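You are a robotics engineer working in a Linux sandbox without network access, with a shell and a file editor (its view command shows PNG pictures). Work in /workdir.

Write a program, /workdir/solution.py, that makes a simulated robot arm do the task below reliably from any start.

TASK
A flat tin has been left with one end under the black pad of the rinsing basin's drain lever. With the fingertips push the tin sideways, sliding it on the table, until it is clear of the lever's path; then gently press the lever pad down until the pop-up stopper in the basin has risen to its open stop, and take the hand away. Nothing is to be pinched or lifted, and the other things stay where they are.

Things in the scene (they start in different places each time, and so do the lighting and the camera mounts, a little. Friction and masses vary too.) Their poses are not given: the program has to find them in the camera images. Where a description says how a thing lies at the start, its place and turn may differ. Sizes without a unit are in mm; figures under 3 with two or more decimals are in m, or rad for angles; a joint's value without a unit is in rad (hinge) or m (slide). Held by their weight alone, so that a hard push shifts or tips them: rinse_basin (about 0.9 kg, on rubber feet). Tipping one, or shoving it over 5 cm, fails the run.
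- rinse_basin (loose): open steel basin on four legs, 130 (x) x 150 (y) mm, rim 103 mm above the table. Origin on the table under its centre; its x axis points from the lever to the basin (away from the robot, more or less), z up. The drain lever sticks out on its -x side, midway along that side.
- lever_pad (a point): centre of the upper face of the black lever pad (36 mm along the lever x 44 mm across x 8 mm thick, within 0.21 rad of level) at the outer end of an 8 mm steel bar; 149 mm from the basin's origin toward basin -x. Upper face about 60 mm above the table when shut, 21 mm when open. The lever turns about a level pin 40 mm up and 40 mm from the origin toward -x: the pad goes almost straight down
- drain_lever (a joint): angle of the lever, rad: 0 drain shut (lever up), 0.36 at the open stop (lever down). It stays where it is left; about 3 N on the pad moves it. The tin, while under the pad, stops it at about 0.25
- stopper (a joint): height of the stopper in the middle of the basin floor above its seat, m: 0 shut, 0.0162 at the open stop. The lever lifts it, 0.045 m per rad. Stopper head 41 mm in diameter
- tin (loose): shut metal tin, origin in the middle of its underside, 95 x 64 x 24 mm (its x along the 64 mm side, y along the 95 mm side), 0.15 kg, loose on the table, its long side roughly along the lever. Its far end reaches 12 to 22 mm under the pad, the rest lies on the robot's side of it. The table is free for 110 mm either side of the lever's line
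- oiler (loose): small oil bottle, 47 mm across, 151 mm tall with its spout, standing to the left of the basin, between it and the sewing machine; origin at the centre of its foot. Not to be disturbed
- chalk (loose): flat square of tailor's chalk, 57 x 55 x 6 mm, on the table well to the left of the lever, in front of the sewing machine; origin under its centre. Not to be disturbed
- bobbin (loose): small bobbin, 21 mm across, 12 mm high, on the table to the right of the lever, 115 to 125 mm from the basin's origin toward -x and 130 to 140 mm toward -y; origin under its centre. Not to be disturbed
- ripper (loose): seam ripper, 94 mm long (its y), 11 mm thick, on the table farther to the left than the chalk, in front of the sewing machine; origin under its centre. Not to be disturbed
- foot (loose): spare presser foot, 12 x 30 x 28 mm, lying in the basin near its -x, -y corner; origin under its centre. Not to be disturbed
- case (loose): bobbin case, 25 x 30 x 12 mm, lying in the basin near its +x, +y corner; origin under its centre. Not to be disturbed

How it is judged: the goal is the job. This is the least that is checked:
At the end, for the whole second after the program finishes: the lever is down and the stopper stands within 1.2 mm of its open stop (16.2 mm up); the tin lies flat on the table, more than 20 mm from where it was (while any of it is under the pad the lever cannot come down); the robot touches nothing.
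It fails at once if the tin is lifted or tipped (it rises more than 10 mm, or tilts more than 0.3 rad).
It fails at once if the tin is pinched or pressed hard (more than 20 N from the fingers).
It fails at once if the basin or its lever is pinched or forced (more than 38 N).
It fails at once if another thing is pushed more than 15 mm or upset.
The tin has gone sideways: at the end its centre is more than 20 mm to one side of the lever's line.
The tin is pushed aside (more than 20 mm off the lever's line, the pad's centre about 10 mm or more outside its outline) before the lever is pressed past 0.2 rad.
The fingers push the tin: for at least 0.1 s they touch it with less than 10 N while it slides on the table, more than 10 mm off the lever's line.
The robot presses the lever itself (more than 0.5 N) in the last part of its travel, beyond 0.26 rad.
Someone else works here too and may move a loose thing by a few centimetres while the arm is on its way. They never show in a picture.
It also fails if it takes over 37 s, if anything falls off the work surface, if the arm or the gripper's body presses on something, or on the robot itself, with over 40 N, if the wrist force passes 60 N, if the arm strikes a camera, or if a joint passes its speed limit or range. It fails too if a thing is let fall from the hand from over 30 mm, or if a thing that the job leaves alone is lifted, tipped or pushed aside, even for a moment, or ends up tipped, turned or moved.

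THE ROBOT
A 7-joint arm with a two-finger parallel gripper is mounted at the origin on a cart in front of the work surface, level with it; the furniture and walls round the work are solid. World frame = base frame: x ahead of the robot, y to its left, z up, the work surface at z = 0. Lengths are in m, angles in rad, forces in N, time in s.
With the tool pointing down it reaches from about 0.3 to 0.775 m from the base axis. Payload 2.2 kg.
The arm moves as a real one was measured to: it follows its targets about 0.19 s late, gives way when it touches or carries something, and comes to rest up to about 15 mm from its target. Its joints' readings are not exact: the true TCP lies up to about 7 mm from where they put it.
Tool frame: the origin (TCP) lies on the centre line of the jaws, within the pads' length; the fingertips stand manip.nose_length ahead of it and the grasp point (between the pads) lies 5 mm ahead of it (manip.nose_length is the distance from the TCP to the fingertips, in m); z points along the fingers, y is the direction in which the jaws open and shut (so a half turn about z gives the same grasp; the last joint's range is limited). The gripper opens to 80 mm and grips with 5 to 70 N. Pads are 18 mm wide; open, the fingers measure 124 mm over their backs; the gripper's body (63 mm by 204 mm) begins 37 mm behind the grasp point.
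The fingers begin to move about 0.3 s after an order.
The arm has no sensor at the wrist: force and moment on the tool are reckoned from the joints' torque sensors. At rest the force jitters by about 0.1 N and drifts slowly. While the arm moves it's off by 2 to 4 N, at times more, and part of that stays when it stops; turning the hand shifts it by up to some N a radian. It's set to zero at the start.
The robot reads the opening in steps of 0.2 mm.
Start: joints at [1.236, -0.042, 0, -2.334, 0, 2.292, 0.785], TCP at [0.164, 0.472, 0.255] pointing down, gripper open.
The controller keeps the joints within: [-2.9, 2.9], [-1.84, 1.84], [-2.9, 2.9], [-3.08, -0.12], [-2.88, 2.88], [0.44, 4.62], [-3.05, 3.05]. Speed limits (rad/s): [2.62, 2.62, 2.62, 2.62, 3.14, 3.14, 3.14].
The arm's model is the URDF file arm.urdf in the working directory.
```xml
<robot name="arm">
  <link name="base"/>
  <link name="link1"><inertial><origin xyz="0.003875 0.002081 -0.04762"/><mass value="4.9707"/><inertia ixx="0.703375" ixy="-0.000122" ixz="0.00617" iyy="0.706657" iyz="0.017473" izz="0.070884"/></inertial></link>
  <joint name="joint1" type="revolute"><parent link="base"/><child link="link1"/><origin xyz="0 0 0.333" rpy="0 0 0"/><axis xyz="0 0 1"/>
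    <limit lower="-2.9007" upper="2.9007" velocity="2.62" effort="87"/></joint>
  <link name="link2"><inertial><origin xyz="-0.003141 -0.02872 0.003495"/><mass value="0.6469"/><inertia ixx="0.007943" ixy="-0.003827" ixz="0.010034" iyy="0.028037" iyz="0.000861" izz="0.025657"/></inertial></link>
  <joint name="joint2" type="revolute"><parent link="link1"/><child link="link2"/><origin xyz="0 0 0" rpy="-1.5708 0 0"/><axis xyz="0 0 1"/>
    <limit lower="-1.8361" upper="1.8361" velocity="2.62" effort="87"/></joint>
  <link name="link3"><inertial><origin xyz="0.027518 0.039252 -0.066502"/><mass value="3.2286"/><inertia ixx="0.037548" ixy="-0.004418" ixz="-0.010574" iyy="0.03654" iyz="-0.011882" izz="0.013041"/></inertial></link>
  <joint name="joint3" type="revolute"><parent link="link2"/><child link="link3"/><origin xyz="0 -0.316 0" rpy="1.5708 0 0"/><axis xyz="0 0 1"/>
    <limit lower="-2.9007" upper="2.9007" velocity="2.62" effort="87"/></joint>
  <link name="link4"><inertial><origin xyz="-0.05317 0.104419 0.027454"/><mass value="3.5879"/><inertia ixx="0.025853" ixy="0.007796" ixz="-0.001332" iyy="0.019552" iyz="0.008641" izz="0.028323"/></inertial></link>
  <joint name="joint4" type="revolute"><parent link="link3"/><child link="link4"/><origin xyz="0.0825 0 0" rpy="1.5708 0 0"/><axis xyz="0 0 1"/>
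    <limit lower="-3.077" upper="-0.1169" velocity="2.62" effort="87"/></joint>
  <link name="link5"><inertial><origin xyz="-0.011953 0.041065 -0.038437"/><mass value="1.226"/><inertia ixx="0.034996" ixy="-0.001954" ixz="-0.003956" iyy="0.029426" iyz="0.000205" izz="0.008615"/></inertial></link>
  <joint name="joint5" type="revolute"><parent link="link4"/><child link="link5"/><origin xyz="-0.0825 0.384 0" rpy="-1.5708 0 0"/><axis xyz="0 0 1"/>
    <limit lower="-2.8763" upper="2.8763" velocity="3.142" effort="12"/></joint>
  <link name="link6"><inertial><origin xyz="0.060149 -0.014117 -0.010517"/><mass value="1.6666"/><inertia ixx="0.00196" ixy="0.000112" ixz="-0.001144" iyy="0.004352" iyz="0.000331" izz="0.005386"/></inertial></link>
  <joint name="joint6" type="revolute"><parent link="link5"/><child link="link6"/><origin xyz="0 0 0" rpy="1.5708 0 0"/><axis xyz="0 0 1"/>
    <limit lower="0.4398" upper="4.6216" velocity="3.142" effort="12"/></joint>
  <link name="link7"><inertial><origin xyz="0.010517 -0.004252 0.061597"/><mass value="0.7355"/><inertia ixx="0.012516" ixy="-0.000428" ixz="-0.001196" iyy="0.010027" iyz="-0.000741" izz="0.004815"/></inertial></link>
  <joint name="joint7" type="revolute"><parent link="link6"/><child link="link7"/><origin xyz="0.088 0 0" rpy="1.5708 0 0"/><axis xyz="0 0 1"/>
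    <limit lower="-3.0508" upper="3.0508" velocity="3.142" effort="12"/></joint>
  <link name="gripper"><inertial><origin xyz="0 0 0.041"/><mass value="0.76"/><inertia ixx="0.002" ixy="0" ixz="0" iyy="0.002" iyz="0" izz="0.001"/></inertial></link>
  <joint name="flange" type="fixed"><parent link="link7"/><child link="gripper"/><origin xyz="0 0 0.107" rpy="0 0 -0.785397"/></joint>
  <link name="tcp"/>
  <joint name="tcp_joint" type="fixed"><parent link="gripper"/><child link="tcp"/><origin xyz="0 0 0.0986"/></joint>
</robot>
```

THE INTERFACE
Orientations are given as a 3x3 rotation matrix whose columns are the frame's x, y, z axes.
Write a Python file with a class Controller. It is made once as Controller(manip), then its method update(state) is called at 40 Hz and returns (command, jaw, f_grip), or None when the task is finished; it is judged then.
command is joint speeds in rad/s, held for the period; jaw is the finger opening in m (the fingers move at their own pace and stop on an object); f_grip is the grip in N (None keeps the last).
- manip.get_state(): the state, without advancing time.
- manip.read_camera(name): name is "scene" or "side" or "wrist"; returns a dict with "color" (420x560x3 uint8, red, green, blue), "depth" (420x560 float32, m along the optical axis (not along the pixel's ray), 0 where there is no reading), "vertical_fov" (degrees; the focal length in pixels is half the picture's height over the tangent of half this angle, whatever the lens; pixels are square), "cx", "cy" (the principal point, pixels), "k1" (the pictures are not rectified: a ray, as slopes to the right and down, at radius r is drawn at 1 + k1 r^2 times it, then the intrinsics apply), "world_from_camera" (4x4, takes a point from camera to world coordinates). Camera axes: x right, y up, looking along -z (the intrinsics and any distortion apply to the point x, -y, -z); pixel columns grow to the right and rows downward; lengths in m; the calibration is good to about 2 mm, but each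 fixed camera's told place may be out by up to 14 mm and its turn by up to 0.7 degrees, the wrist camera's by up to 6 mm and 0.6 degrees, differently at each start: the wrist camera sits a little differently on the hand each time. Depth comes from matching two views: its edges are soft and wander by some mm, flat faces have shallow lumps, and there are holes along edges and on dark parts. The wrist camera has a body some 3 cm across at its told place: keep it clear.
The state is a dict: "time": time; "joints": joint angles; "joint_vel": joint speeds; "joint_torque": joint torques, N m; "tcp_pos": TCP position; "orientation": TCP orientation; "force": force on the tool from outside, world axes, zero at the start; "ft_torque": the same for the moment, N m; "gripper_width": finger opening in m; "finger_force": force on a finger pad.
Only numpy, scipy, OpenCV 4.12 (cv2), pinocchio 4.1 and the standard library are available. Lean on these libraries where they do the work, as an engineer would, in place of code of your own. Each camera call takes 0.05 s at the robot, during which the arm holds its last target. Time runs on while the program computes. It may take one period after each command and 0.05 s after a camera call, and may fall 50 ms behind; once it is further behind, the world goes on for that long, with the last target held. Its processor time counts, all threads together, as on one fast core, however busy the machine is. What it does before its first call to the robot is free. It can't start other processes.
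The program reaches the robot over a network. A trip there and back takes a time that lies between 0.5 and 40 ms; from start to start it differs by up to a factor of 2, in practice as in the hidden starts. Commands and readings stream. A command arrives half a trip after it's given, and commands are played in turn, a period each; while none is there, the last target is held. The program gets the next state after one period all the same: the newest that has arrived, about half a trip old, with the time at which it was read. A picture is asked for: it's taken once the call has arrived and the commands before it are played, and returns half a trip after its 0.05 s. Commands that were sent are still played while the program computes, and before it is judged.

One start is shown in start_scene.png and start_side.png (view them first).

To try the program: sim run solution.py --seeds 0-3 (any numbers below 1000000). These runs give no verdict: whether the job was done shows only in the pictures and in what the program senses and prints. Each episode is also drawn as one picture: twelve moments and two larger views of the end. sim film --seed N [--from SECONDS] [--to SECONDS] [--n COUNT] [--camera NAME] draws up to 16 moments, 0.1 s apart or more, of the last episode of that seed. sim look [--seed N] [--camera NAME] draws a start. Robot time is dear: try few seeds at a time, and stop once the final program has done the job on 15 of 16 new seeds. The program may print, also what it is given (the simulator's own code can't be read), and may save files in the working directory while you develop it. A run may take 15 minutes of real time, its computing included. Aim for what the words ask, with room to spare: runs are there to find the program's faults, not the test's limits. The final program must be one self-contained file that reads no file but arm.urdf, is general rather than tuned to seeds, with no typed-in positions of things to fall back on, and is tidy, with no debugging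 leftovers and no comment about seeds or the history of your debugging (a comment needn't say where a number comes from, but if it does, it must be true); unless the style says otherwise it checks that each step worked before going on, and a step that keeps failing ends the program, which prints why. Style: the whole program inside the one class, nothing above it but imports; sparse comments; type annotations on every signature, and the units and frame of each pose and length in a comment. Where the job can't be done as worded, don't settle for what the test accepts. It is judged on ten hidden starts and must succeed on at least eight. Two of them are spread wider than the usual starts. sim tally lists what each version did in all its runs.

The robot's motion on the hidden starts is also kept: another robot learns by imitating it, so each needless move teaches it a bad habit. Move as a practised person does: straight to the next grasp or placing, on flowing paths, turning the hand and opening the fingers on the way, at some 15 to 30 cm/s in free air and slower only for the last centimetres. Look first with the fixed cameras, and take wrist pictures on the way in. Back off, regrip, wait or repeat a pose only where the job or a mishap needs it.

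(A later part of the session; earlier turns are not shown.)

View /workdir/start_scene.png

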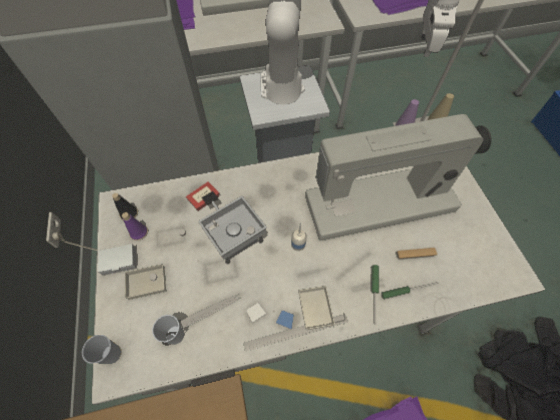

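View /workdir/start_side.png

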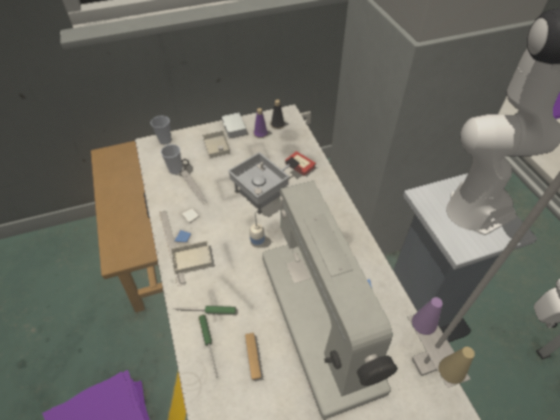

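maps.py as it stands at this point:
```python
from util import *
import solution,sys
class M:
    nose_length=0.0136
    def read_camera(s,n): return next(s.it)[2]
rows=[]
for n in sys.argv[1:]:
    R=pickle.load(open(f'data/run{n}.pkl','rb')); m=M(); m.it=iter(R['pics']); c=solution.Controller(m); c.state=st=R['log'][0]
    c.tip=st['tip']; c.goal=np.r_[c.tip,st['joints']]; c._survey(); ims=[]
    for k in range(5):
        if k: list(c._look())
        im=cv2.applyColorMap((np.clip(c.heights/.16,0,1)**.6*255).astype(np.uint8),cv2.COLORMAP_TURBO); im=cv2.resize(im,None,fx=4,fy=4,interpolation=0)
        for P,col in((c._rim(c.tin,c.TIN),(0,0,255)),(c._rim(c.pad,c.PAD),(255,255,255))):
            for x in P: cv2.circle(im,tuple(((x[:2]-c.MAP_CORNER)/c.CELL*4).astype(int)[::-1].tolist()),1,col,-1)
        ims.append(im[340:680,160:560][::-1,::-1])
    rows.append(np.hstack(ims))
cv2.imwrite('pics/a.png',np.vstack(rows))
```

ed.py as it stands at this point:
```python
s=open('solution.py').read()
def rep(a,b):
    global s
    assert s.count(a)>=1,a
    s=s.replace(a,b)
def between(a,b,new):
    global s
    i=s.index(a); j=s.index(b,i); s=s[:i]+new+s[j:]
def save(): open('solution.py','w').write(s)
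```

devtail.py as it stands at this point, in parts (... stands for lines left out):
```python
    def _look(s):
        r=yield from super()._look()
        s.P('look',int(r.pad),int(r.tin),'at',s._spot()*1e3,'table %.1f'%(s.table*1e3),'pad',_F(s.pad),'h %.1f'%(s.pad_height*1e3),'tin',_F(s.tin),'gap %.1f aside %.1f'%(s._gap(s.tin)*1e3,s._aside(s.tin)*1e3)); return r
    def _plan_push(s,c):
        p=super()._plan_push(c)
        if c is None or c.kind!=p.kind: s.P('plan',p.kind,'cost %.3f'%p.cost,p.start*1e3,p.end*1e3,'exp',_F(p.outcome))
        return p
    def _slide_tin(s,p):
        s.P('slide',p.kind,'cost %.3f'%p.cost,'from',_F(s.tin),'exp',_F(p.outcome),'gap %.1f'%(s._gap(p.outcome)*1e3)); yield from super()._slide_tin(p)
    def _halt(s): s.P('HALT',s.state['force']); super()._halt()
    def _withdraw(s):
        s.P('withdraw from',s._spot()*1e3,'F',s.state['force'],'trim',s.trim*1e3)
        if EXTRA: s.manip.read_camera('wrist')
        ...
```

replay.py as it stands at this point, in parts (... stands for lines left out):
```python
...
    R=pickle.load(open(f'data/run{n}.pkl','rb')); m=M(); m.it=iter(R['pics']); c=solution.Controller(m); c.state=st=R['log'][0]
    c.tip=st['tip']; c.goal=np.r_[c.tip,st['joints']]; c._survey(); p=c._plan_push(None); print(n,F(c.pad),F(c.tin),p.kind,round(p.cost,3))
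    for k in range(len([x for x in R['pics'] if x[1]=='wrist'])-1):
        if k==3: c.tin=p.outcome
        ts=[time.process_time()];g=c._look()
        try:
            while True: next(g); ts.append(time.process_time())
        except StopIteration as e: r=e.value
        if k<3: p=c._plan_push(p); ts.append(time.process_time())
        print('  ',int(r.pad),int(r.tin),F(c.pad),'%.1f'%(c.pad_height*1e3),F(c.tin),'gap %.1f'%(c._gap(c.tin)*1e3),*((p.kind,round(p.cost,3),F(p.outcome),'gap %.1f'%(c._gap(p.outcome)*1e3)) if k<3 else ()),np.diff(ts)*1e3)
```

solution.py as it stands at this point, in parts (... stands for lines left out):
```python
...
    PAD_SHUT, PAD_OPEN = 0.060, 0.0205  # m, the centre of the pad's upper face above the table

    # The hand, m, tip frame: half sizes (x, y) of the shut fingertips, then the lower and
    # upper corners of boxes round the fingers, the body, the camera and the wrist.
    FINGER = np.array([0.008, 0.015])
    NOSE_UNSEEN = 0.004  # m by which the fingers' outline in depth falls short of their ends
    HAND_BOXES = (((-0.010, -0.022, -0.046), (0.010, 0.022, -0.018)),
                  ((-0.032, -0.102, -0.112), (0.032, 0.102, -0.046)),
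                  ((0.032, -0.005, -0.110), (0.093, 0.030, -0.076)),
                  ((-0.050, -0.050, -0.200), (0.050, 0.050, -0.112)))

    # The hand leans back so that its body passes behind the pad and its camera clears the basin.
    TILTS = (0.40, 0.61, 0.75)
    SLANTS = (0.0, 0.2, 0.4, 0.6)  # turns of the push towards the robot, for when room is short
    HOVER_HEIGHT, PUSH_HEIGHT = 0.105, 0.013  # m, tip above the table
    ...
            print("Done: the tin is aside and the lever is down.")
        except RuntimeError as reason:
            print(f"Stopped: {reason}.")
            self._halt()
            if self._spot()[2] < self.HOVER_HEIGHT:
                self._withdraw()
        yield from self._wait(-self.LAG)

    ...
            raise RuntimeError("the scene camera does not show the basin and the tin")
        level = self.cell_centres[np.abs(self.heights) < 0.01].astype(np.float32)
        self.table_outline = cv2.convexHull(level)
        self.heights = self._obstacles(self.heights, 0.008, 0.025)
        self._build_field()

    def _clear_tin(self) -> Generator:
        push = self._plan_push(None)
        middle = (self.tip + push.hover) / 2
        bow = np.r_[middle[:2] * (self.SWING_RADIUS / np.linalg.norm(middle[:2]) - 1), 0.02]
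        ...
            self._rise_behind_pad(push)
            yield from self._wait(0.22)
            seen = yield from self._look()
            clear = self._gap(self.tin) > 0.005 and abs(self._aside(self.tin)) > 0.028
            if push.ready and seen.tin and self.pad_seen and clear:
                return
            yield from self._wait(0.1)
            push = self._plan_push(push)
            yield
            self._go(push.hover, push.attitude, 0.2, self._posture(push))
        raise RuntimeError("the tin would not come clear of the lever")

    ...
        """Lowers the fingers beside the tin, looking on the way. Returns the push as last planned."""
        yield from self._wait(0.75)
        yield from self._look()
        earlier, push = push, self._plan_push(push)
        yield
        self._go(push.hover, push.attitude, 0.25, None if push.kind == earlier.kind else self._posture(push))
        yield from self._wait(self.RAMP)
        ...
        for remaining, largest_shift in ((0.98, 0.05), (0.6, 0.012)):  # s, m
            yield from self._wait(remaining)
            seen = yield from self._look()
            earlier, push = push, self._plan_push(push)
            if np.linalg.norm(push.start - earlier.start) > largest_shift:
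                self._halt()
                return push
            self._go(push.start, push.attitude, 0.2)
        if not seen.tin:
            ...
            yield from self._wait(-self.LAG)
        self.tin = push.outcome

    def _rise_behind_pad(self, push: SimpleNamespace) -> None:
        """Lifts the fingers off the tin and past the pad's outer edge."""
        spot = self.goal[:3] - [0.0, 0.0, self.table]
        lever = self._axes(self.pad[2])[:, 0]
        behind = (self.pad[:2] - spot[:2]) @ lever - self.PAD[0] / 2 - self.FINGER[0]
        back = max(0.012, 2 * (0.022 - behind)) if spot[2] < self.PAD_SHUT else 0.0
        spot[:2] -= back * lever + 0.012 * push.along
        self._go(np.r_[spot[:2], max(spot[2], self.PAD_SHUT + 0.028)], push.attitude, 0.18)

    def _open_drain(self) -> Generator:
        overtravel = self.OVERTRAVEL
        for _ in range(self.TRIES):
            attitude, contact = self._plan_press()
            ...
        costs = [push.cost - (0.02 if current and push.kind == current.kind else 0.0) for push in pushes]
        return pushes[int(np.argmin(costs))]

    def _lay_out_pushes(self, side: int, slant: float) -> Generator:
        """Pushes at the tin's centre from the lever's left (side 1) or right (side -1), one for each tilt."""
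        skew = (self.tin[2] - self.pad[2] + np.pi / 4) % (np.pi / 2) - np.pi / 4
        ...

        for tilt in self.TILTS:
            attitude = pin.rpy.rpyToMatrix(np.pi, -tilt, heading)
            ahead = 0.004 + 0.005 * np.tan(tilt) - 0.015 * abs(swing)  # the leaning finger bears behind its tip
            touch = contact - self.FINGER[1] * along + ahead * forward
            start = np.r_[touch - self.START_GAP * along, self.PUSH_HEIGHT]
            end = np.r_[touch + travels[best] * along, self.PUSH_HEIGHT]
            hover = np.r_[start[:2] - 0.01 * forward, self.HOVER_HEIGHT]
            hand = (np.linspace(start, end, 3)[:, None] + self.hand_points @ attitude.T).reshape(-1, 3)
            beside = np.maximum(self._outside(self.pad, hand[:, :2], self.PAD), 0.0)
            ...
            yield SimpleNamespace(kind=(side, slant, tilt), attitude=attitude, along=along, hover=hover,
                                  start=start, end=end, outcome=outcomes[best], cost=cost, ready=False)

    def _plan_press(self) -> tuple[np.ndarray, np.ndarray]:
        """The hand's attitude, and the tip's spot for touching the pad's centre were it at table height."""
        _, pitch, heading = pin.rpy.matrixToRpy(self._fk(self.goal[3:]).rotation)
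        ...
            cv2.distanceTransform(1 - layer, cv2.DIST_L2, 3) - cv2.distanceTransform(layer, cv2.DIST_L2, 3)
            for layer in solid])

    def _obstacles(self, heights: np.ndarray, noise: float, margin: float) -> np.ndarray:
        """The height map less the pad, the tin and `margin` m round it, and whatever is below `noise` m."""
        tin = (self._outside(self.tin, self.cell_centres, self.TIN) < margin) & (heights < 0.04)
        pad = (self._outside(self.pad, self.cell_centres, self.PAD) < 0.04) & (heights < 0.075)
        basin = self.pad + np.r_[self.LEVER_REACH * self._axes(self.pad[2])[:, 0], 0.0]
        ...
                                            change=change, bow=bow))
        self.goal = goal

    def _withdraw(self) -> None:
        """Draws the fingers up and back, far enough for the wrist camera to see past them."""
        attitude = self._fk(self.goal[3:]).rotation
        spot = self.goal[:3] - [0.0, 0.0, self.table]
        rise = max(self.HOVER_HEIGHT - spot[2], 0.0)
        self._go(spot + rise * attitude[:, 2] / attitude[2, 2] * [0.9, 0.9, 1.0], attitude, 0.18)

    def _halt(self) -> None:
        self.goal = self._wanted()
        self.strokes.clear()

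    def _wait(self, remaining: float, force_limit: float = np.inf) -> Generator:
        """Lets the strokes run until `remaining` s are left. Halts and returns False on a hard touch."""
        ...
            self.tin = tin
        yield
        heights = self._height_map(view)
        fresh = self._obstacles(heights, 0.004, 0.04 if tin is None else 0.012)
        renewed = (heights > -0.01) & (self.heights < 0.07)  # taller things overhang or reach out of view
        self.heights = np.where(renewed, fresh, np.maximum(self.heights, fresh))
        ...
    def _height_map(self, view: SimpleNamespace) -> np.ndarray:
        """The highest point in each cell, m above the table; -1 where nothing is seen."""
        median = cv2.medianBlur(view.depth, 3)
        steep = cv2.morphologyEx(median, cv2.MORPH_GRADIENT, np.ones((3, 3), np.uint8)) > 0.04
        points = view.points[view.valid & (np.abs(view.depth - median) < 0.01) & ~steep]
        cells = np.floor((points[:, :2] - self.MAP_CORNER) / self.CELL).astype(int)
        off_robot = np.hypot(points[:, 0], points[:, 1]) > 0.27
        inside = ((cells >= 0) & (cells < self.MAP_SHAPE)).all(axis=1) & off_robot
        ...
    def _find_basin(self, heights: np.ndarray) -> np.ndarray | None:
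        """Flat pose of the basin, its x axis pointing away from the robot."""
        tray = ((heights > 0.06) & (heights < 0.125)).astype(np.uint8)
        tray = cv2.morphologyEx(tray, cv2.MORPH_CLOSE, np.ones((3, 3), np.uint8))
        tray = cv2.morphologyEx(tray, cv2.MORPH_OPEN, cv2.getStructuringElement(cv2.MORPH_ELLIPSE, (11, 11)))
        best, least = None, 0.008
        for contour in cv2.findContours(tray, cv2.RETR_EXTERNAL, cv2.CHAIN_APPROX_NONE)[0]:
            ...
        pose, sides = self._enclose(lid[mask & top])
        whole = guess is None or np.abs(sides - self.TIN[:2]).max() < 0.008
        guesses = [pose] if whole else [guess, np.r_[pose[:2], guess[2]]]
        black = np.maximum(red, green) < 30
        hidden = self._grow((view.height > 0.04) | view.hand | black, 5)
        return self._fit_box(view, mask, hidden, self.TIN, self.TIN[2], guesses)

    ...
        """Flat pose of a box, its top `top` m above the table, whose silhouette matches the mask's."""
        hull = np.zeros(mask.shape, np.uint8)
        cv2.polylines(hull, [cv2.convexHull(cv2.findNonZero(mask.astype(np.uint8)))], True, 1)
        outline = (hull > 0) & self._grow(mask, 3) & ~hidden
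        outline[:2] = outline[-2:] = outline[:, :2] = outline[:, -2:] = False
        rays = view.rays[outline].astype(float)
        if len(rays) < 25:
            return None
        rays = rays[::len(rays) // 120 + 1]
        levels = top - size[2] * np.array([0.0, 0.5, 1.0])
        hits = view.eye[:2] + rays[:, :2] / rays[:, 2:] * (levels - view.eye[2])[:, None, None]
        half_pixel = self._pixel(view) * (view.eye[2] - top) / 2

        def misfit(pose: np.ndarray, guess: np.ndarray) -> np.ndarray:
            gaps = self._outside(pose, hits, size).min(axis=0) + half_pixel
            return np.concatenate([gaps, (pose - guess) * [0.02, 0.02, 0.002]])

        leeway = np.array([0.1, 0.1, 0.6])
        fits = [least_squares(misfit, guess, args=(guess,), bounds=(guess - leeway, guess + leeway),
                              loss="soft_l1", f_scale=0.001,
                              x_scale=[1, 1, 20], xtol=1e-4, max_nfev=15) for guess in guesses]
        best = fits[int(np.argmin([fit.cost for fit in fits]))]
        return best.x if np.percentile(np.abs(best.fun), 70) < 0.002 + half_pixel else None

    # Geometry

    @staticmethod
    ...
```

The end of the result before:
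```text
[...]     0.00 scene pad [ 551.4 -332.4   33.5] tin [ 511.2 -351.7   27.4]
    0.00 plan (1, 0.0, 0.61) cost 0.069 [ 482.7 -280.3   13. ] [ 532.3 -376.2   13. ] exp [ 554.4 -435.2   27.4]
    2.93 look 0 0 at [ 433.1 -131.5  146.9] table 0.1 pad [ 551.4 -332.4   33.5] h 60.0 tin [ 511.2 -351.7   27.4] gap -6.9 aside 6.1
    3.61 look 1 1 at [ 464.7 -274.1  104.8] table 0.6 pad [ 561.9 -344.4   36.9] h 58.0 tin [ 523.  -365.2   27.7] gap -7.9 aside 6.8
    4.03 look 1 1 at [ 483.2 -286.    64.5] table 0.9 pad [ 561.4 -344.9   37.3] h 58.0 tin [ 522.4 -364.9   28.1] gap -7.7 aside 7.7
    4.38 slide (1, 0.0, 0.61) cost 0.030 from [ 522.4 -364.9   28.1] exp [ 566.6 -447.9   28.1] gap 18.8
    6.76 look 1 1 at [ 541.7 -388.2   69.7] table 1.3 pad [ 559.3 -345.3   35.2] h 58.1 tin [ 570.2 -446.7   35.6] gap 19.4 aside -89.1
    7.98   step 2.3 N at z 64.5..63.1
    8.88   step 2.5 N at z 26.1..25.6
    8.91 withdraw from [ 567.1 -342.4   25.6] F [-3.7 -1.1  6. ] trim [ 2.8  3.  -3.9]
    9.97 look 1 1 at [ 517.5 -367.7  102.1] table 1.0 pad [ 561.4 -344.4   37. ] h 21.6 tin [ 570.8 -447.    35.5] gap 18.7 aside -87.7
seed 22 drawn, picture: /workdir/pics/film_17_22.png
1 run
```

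```bash
cd /workdir; python3 maps.py 4 11 22; cp pics/a.png pics/c.png; python3 an.py 11; cp pics/b.png pics/d.png; python3 an.py 4; sim film --seed 4 --from 7.6 --to 10.6 --n 16 --camera side
```

View /workdir/pics/c.png

View /workdir/pics/d.png

View /workdir/pics/a.png

View /workdir/pics/b.png

```text
picture: /workdir/pics/part_1_4.png
```

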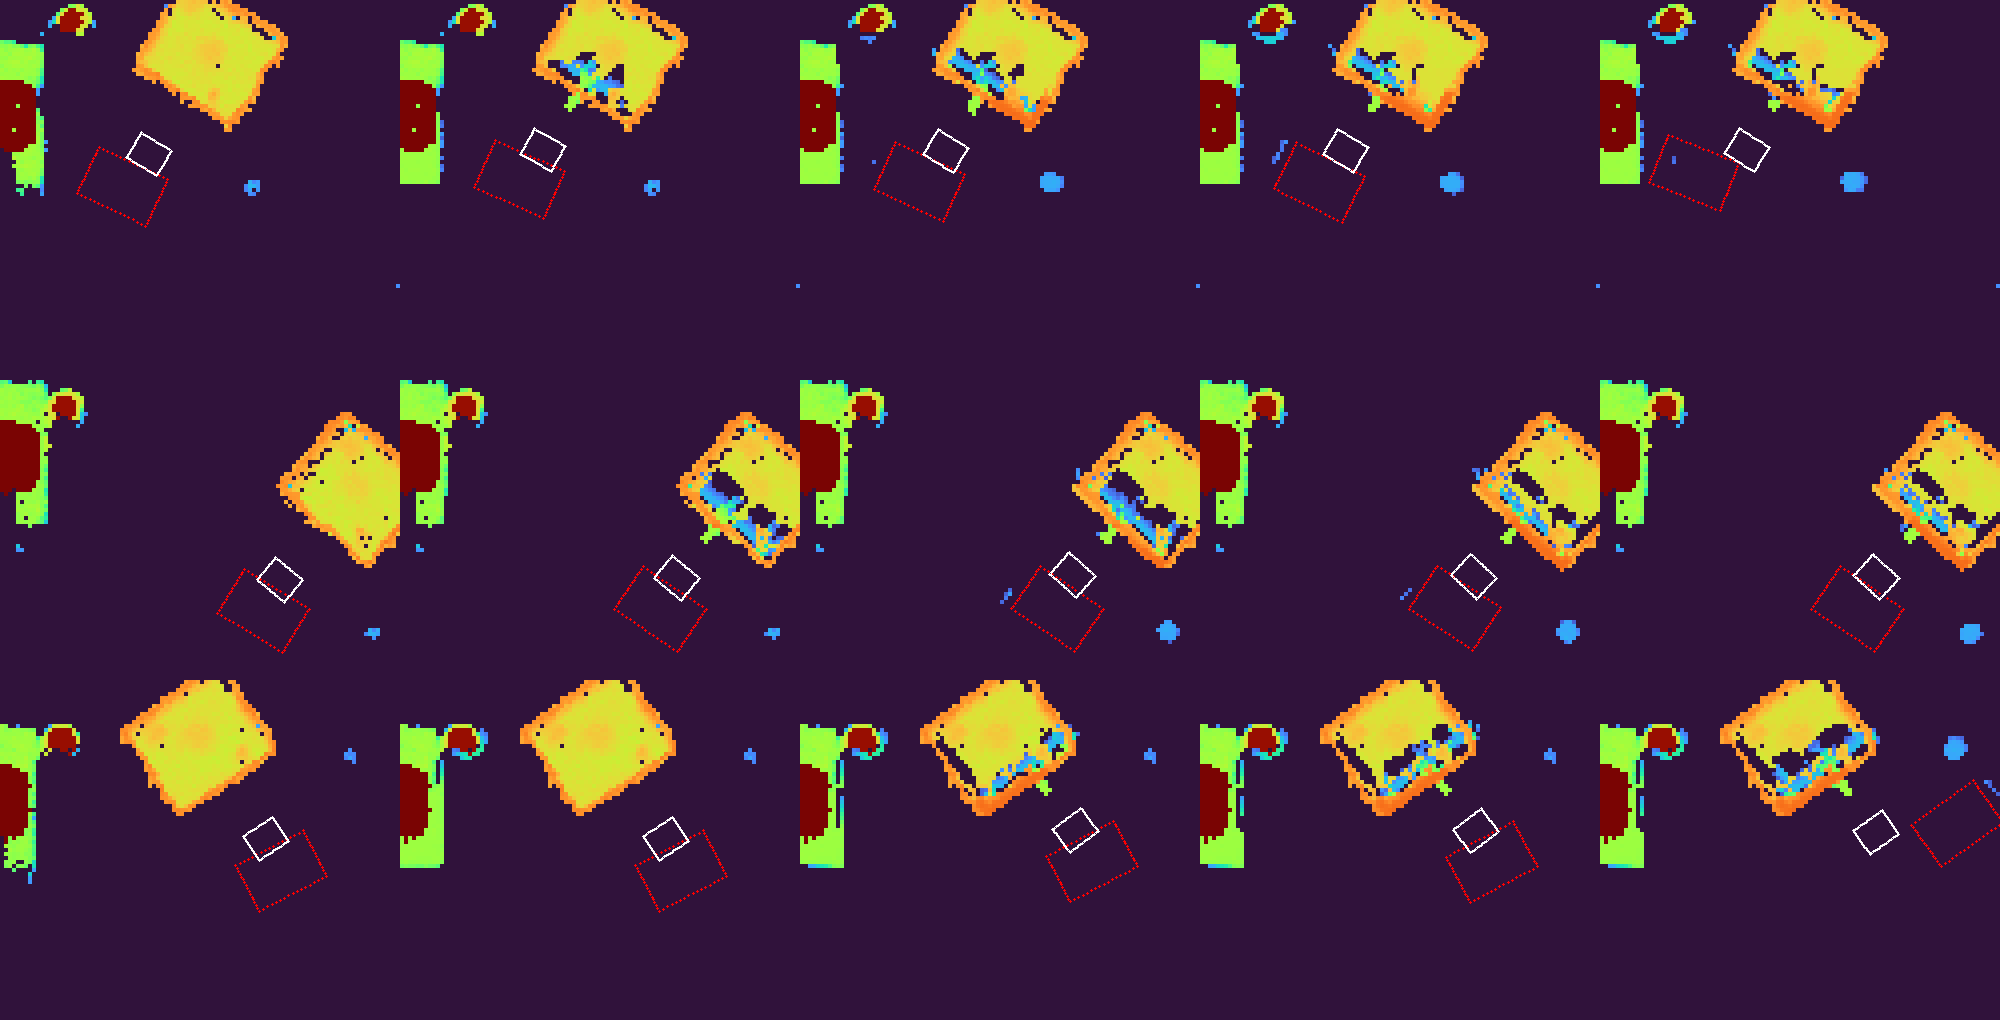

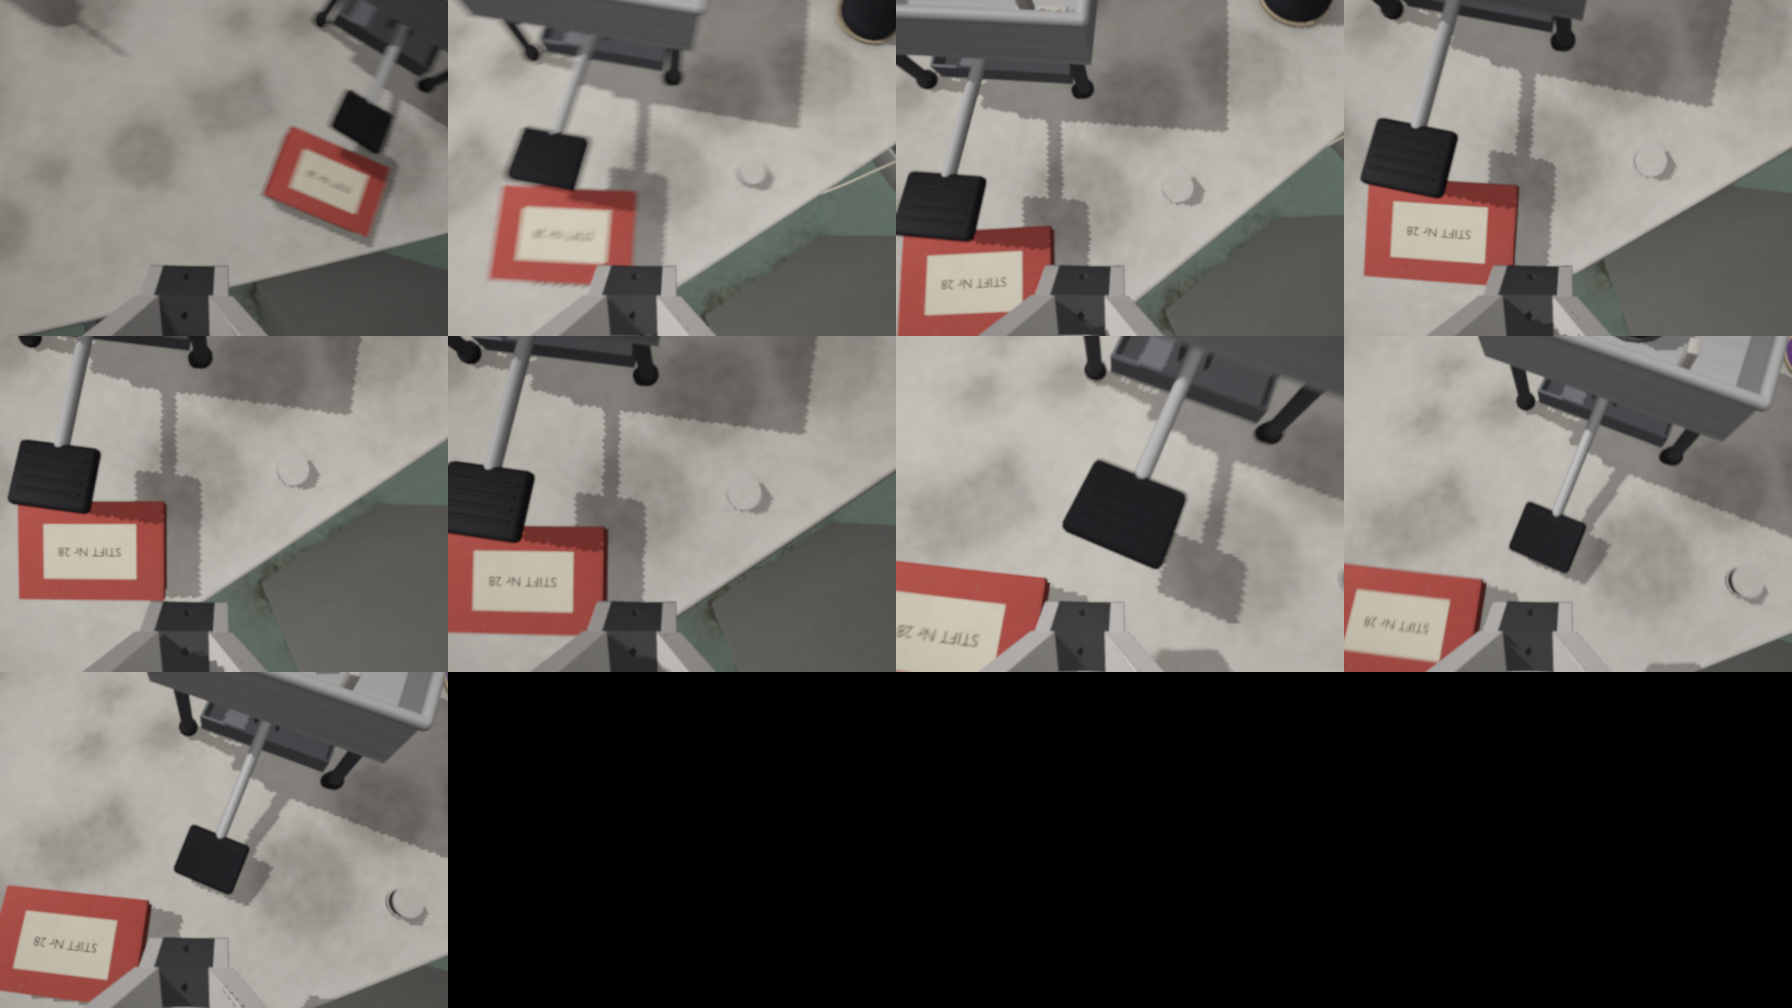

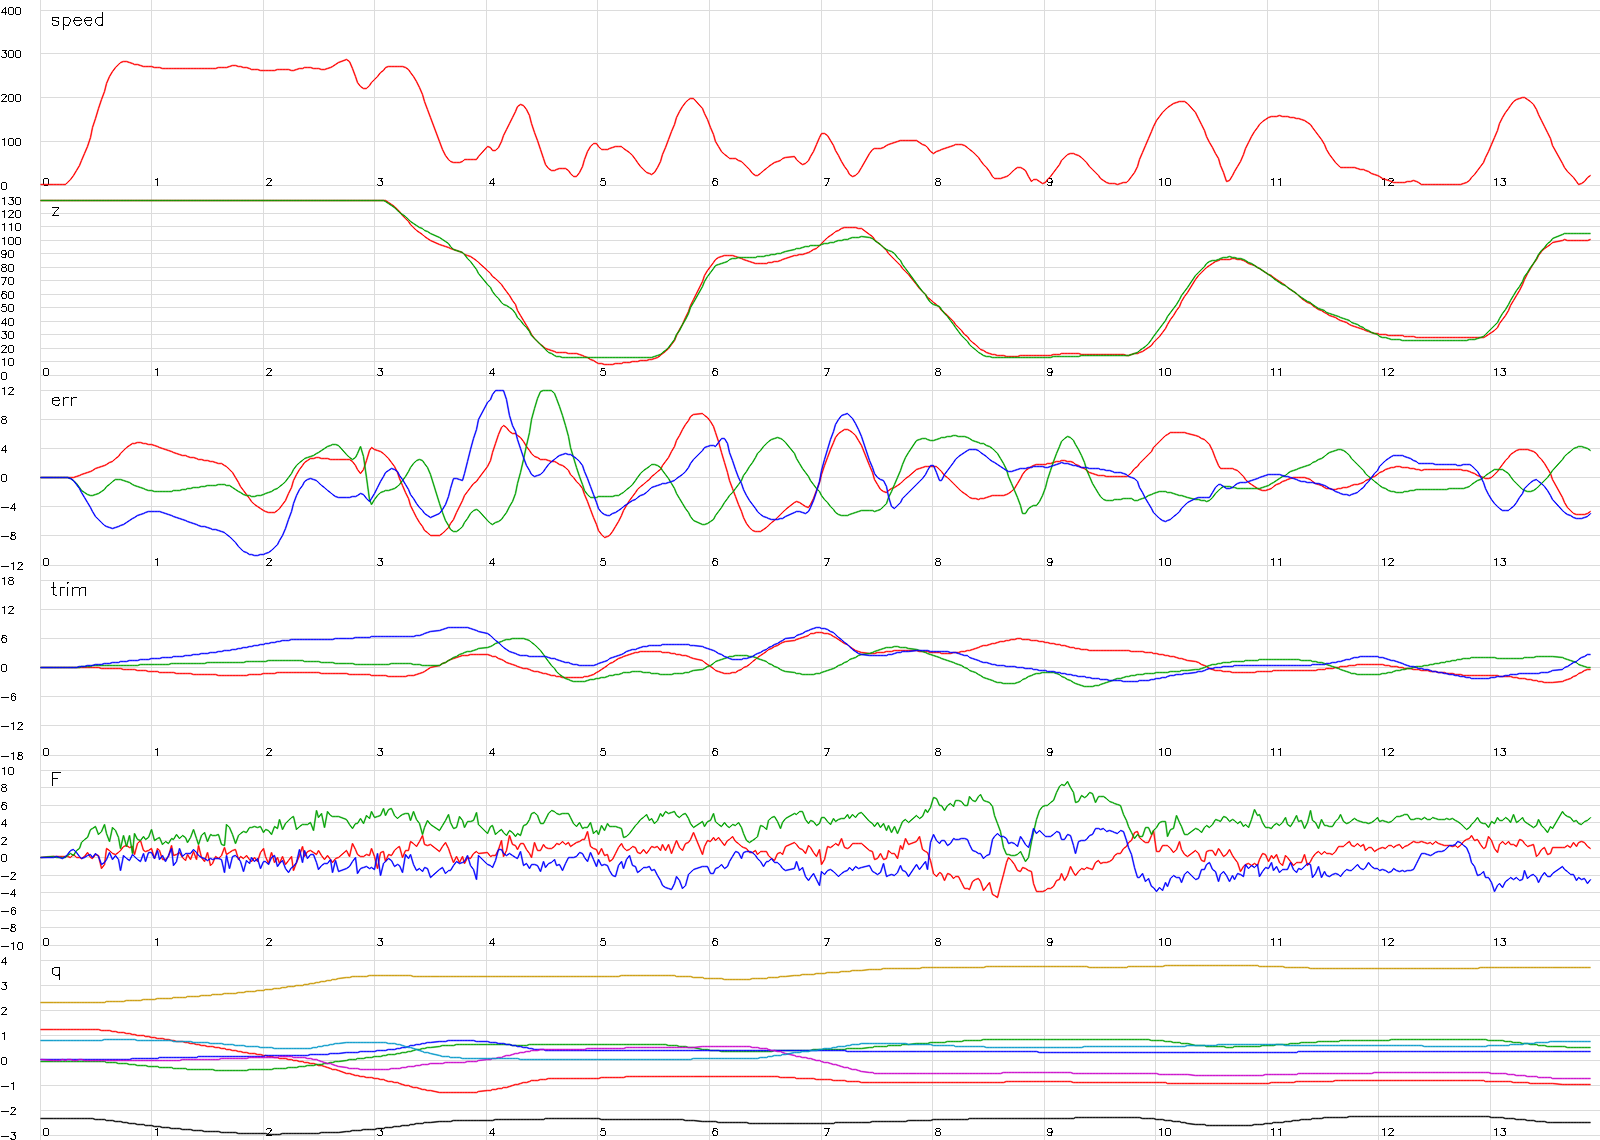

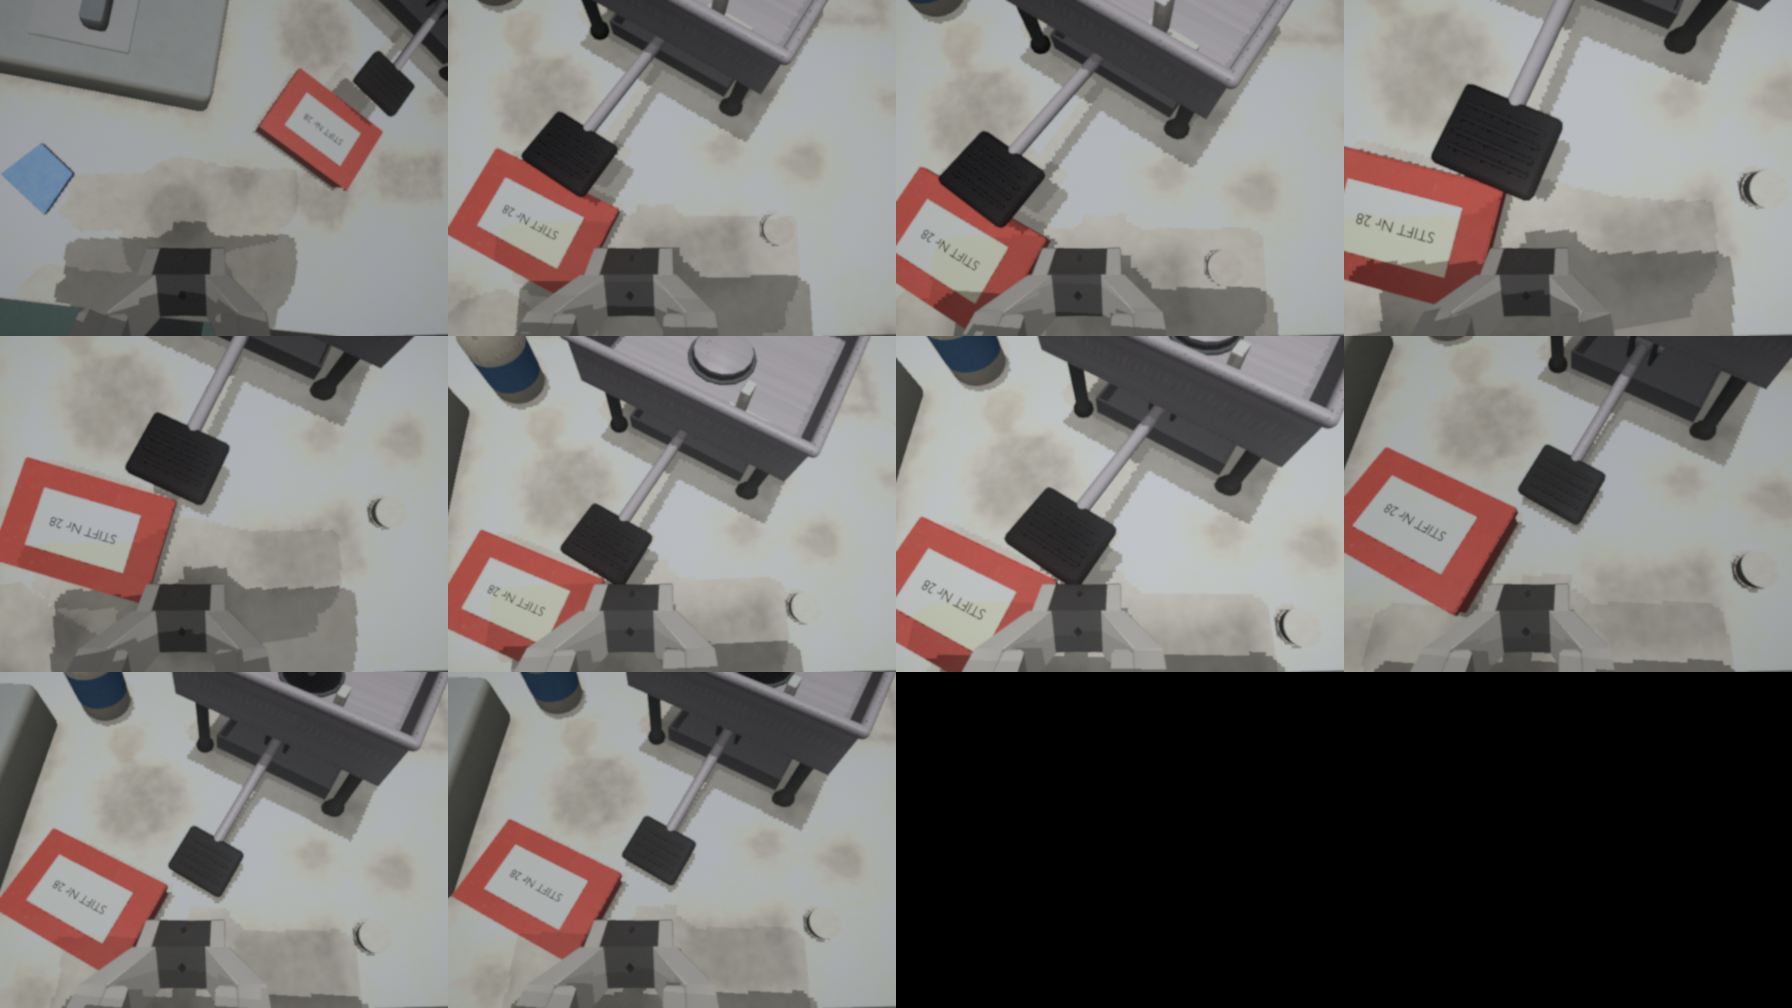

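```bash
cd /workdir; python3 - <<'E'
from ed import *
rep("TILTS = (0.40, 0.61, 0.75)","TILTS = (0.5, 0.72)")
rep("    HAND_BOXES = (((-0.010, -0.022, -0.046), (0.010, 0.022, -0.018)),","    HAND_BOXES = (((-0.009, -0.015, -0.018), (0.009, 0.015, 0.0)),\n                  ((-0.010, -0.022, -0.046), (0.010, 0.022, -0.018)),")
rep("boxes round the fingers,","boxes round the fingertips, the fingers,")
rep("np.ones((3, 3), np.uint8)) > 0.04\n","np.ones((3, 3), np.uint8))\n        steep = steep > 7 * self._pixel(view) * median  # soft edges put points in mid-air\n")
rep("0.004, 0.04 if tin is None else 0.012)","0.004)")
rep("0.008, 0.025)","0.008)")
rep("noise: float, margin: float)","noise: float)")
rep("less the pad, the tin and `margin` m round it, and","less the tin, the pad, and")
rep("< margin) &","< 0.035) &")
rep("        black = np.maximum(red, green) < 30\n","")
rep("| view.hand | black, 5)","| view.hand, 5)")
between("        outline = (hull > 0)","    # Geometry",'''        outline = (hull > 0) & self._grow(mask, 3)
        hidden = np.pad(hidden[2:-2, 2:-2], 2, constant_values=True)
        if (outline & ~hidden).sum() < 25:
            return None
        every = outline.sum() // 150 + 1
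        rays, covered = view.rays[outline][::every].astype(float), hidden[outline][::every]
        levels = top - size[2] * np.array([0.0, 0.5, 1.0])
        hits = view.eye[:2] + rays[:, :2] / rays[:, 2:] * (levels - view.eye[2])[:, None, None]
        half_pixel = self._pixel(view) * (view.eye[2] - top) / 2

        def misfit(pose: np.ndarray) -> np.ndarray:
            gaps = self._outside(pose, hits, size).min(axis=0) + half_pixel
            gaps[covered] = np.maximum(gaps[covered], 0.0)  # the box may go on behind what hides it
            return np.concatenate([gaps, (pose - guesses[0]) * [0.02, 0.02, 0.002]])

        leeway = np.array([0.1, 0.1, 0.6])
        fits = [least_squares(misfit, guess, bounds=(guess - leeway, guess + leeway), loss="soft_l1",
                              f_scale=0.001, x_scale=[1, 1, 20], xtol=1e-4, max_nfev=15) for guess in guesses]
        best = fits[int(np.argmin([fit.cost for fit in fits]))]
        return best.x if np.percentile(np.abs(best.fun[:-3][~covered]), 70) < 0.002 + half_pixel else None

''')
rep(" - 0.015 * abs(swing)  #","  #")
between("            hover = np.r_[start[:2]","    def _plan_press",'''            hover = self._drawn_back(start, attitude, self.HOVER_HEIGHT)
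            spots = np.vstack([np.linspace(hover, start, 4), (start + end) / 2, end])
            hand = (spots[:, None] + self.hand_points @ attitude.T).reshape(-1, 3)
            beside = np.maximum(self._outside(self.pad, hand[:, :2], self.PAD), 0.0)
            pad_room = np.hypot(beside, np.maximum(hand[:, 2] - self.pad_height - 0.004, 0.0)).min()
            hand_room = self._room(hand)
            cost = (costs[best] + self._want(hand_room, 0.035) + 2 * self._want(pad_room, 0.011)
                    + 0.03 * tilt + 0.05 * np.linalg.norm(hover - self._spot()))
            yield SimpleNamespace(kind=(side, slant, tilt), attitude=attitude, along=along, hover=hover,
                                  start=start, end=end, outcome=outcomes[best], cost=cost,
                                  fits=pad_room > 0.002 and hand_room > -0.005, ready=False)

''')
between("    def _plan_push(","    def _lay_out_pushes",'''    def _plan_push(self, current: SimpleNamespace | None = None, loyalty: float = 0.0) -> SimpleNamespace:
        """The side, slant and tilt with the most room; another must beat the current one by `loyalty`."""
        pushes = [push for side, slant in product((1, -1), self.SLANTS) for push in self._lay_out_pushes(side, slant)]
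        costs = [push.cost + (not push.fits) - loyalty * bool(current and push.kind == current.kind)
                 for push in pushes]
        return pushes[int(np.argmin(costs))]

''')
rep("push = self._plan_push(None)","push = self._plan_push()")
rep("            push = self._plan_push(push)\n            yield\n","            push = self._plan_push(push, 0.03)\n            yield\n")
rep("        earlier, push = push, self._plan_push(push)\n        yield\n","        earlier, push = push, self._plan_push(push, 0.03)\n        yield\n")
between("            earlier, push = push, self._plan_push(push)\n            if np","                self._halt()\n                return push\n            self._go(push.start",'''            earlier, push = push, self._plan_push(push, 0.12)
            if not push.fits:
                raise RuntimeError("there is no room for the hand beside the tin")
            if push.kind != earlier.kind or np.linalg.norm(push.start - earlier.start) > largest_shift:
''')
between("    def _rise_behind_pad","    def _open_drain",'''    def _rise_behind_pad(self, push: SimpleNamespace) -> None:
        """Draws the fingers off the tin and up past the pad's outer edge."""
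        attitude = self._fk(self.goal[3:]).rotation
        spot = self.goal[:3] - [0.0, 0.0, self.table]
        if push.ready:
            lever = self._axes(self.pad[2])[:, 0]
            under = (spot[:2] - self.pad[:2]) @ lever + self.PAD[0] / 2 + self.FINGER[0]
            spot[:2] -= 0.012 * push.along + 2 * max(under + 0.006, 0.0) * lever
        self._go(self._drawn_back(spot, attitude, self.PAD_SHUT + 0.028), attitude, 0.18)

''')
between("    def _withdraw(","    def _halt",'''    def _withdraw(self) -> None:
        attitude = self._fk(self.goal[3:]).rotation
        spot = self.goal[:3] - [0.0, 0.0, self.table]
        self._go(self._drawn_back(spot, attitude, self.HOVER_HEIGHT), attitude, 0.18)

    @staticmethod
    def _drawn_back(spot: np.ndarray, attitude: np.ndarray, height: float) -> np.ndarray:
        """The spot raised to `height` m nearly along the fingers, so that the wrist camera sees past them."""
        return spot + max(height - spot[2], 0.0) * attitude[:, 2] / attitude[2, 2] * [0.75, 0.75, 1.0]

''')
rep("self._gap(self.tin) > 0.005","self._gap(self.tin) > 0.004")
save()
E
sed -i 's/def _plan_push(s,c):/def _plan_push(s,c=None,l=0):/; s/_plan_push(c)/_plan_push(c,l)/' devtail.py
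sed -i 's/p=c._plan_push(p);/p=c._plan_push(p,.12 if k else .03);/; s/if k==3: c.tin=p.outcome/if k==3 and n not in("4","11"): c.tin=p.outcome/; s/k<3/(k<3 or n=="11" and k<6)/g' replay.py; python3 replay.py 1 2 4 11 12 22; python3 maps.py 4 11 22 1
```

View /workdir/pics/a.png

```text
Traceback (most recent call last):
  File "/workdir/replay.py", line 10, in <module>
    c.tip=st['tip']; c.goal=np.r_[c.tip,st['joints']]; c._survey(); p=c._plan_push(None); print(n,F(c.pad),F(c.tin),p.kind,round(p.cost,3))
                                                       ~~~~~~~~~^^
  File "/workdir/solution.py", line 124, in _survey
    raise RuntimeError("the scene camera does not show the basin and the tin")
RuntimeError: the scene camera does not show the basin and the tin
Traceback (most recent call last):
  File "/workdir/maps.py", line 9, in <module>
    c.tip=st['tip']; c.goal=np.r_[c.tip,st['joints']]; c._survey(); ims=[]
                                                       ~~~~~~~~~^^
  File "/workdir/solution.py", line 124, in _survey
    raise RuntimeError("the scene camera does not show the basin and the tin")
RuntimeError: the scene camera does not show the basin and the tin
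```

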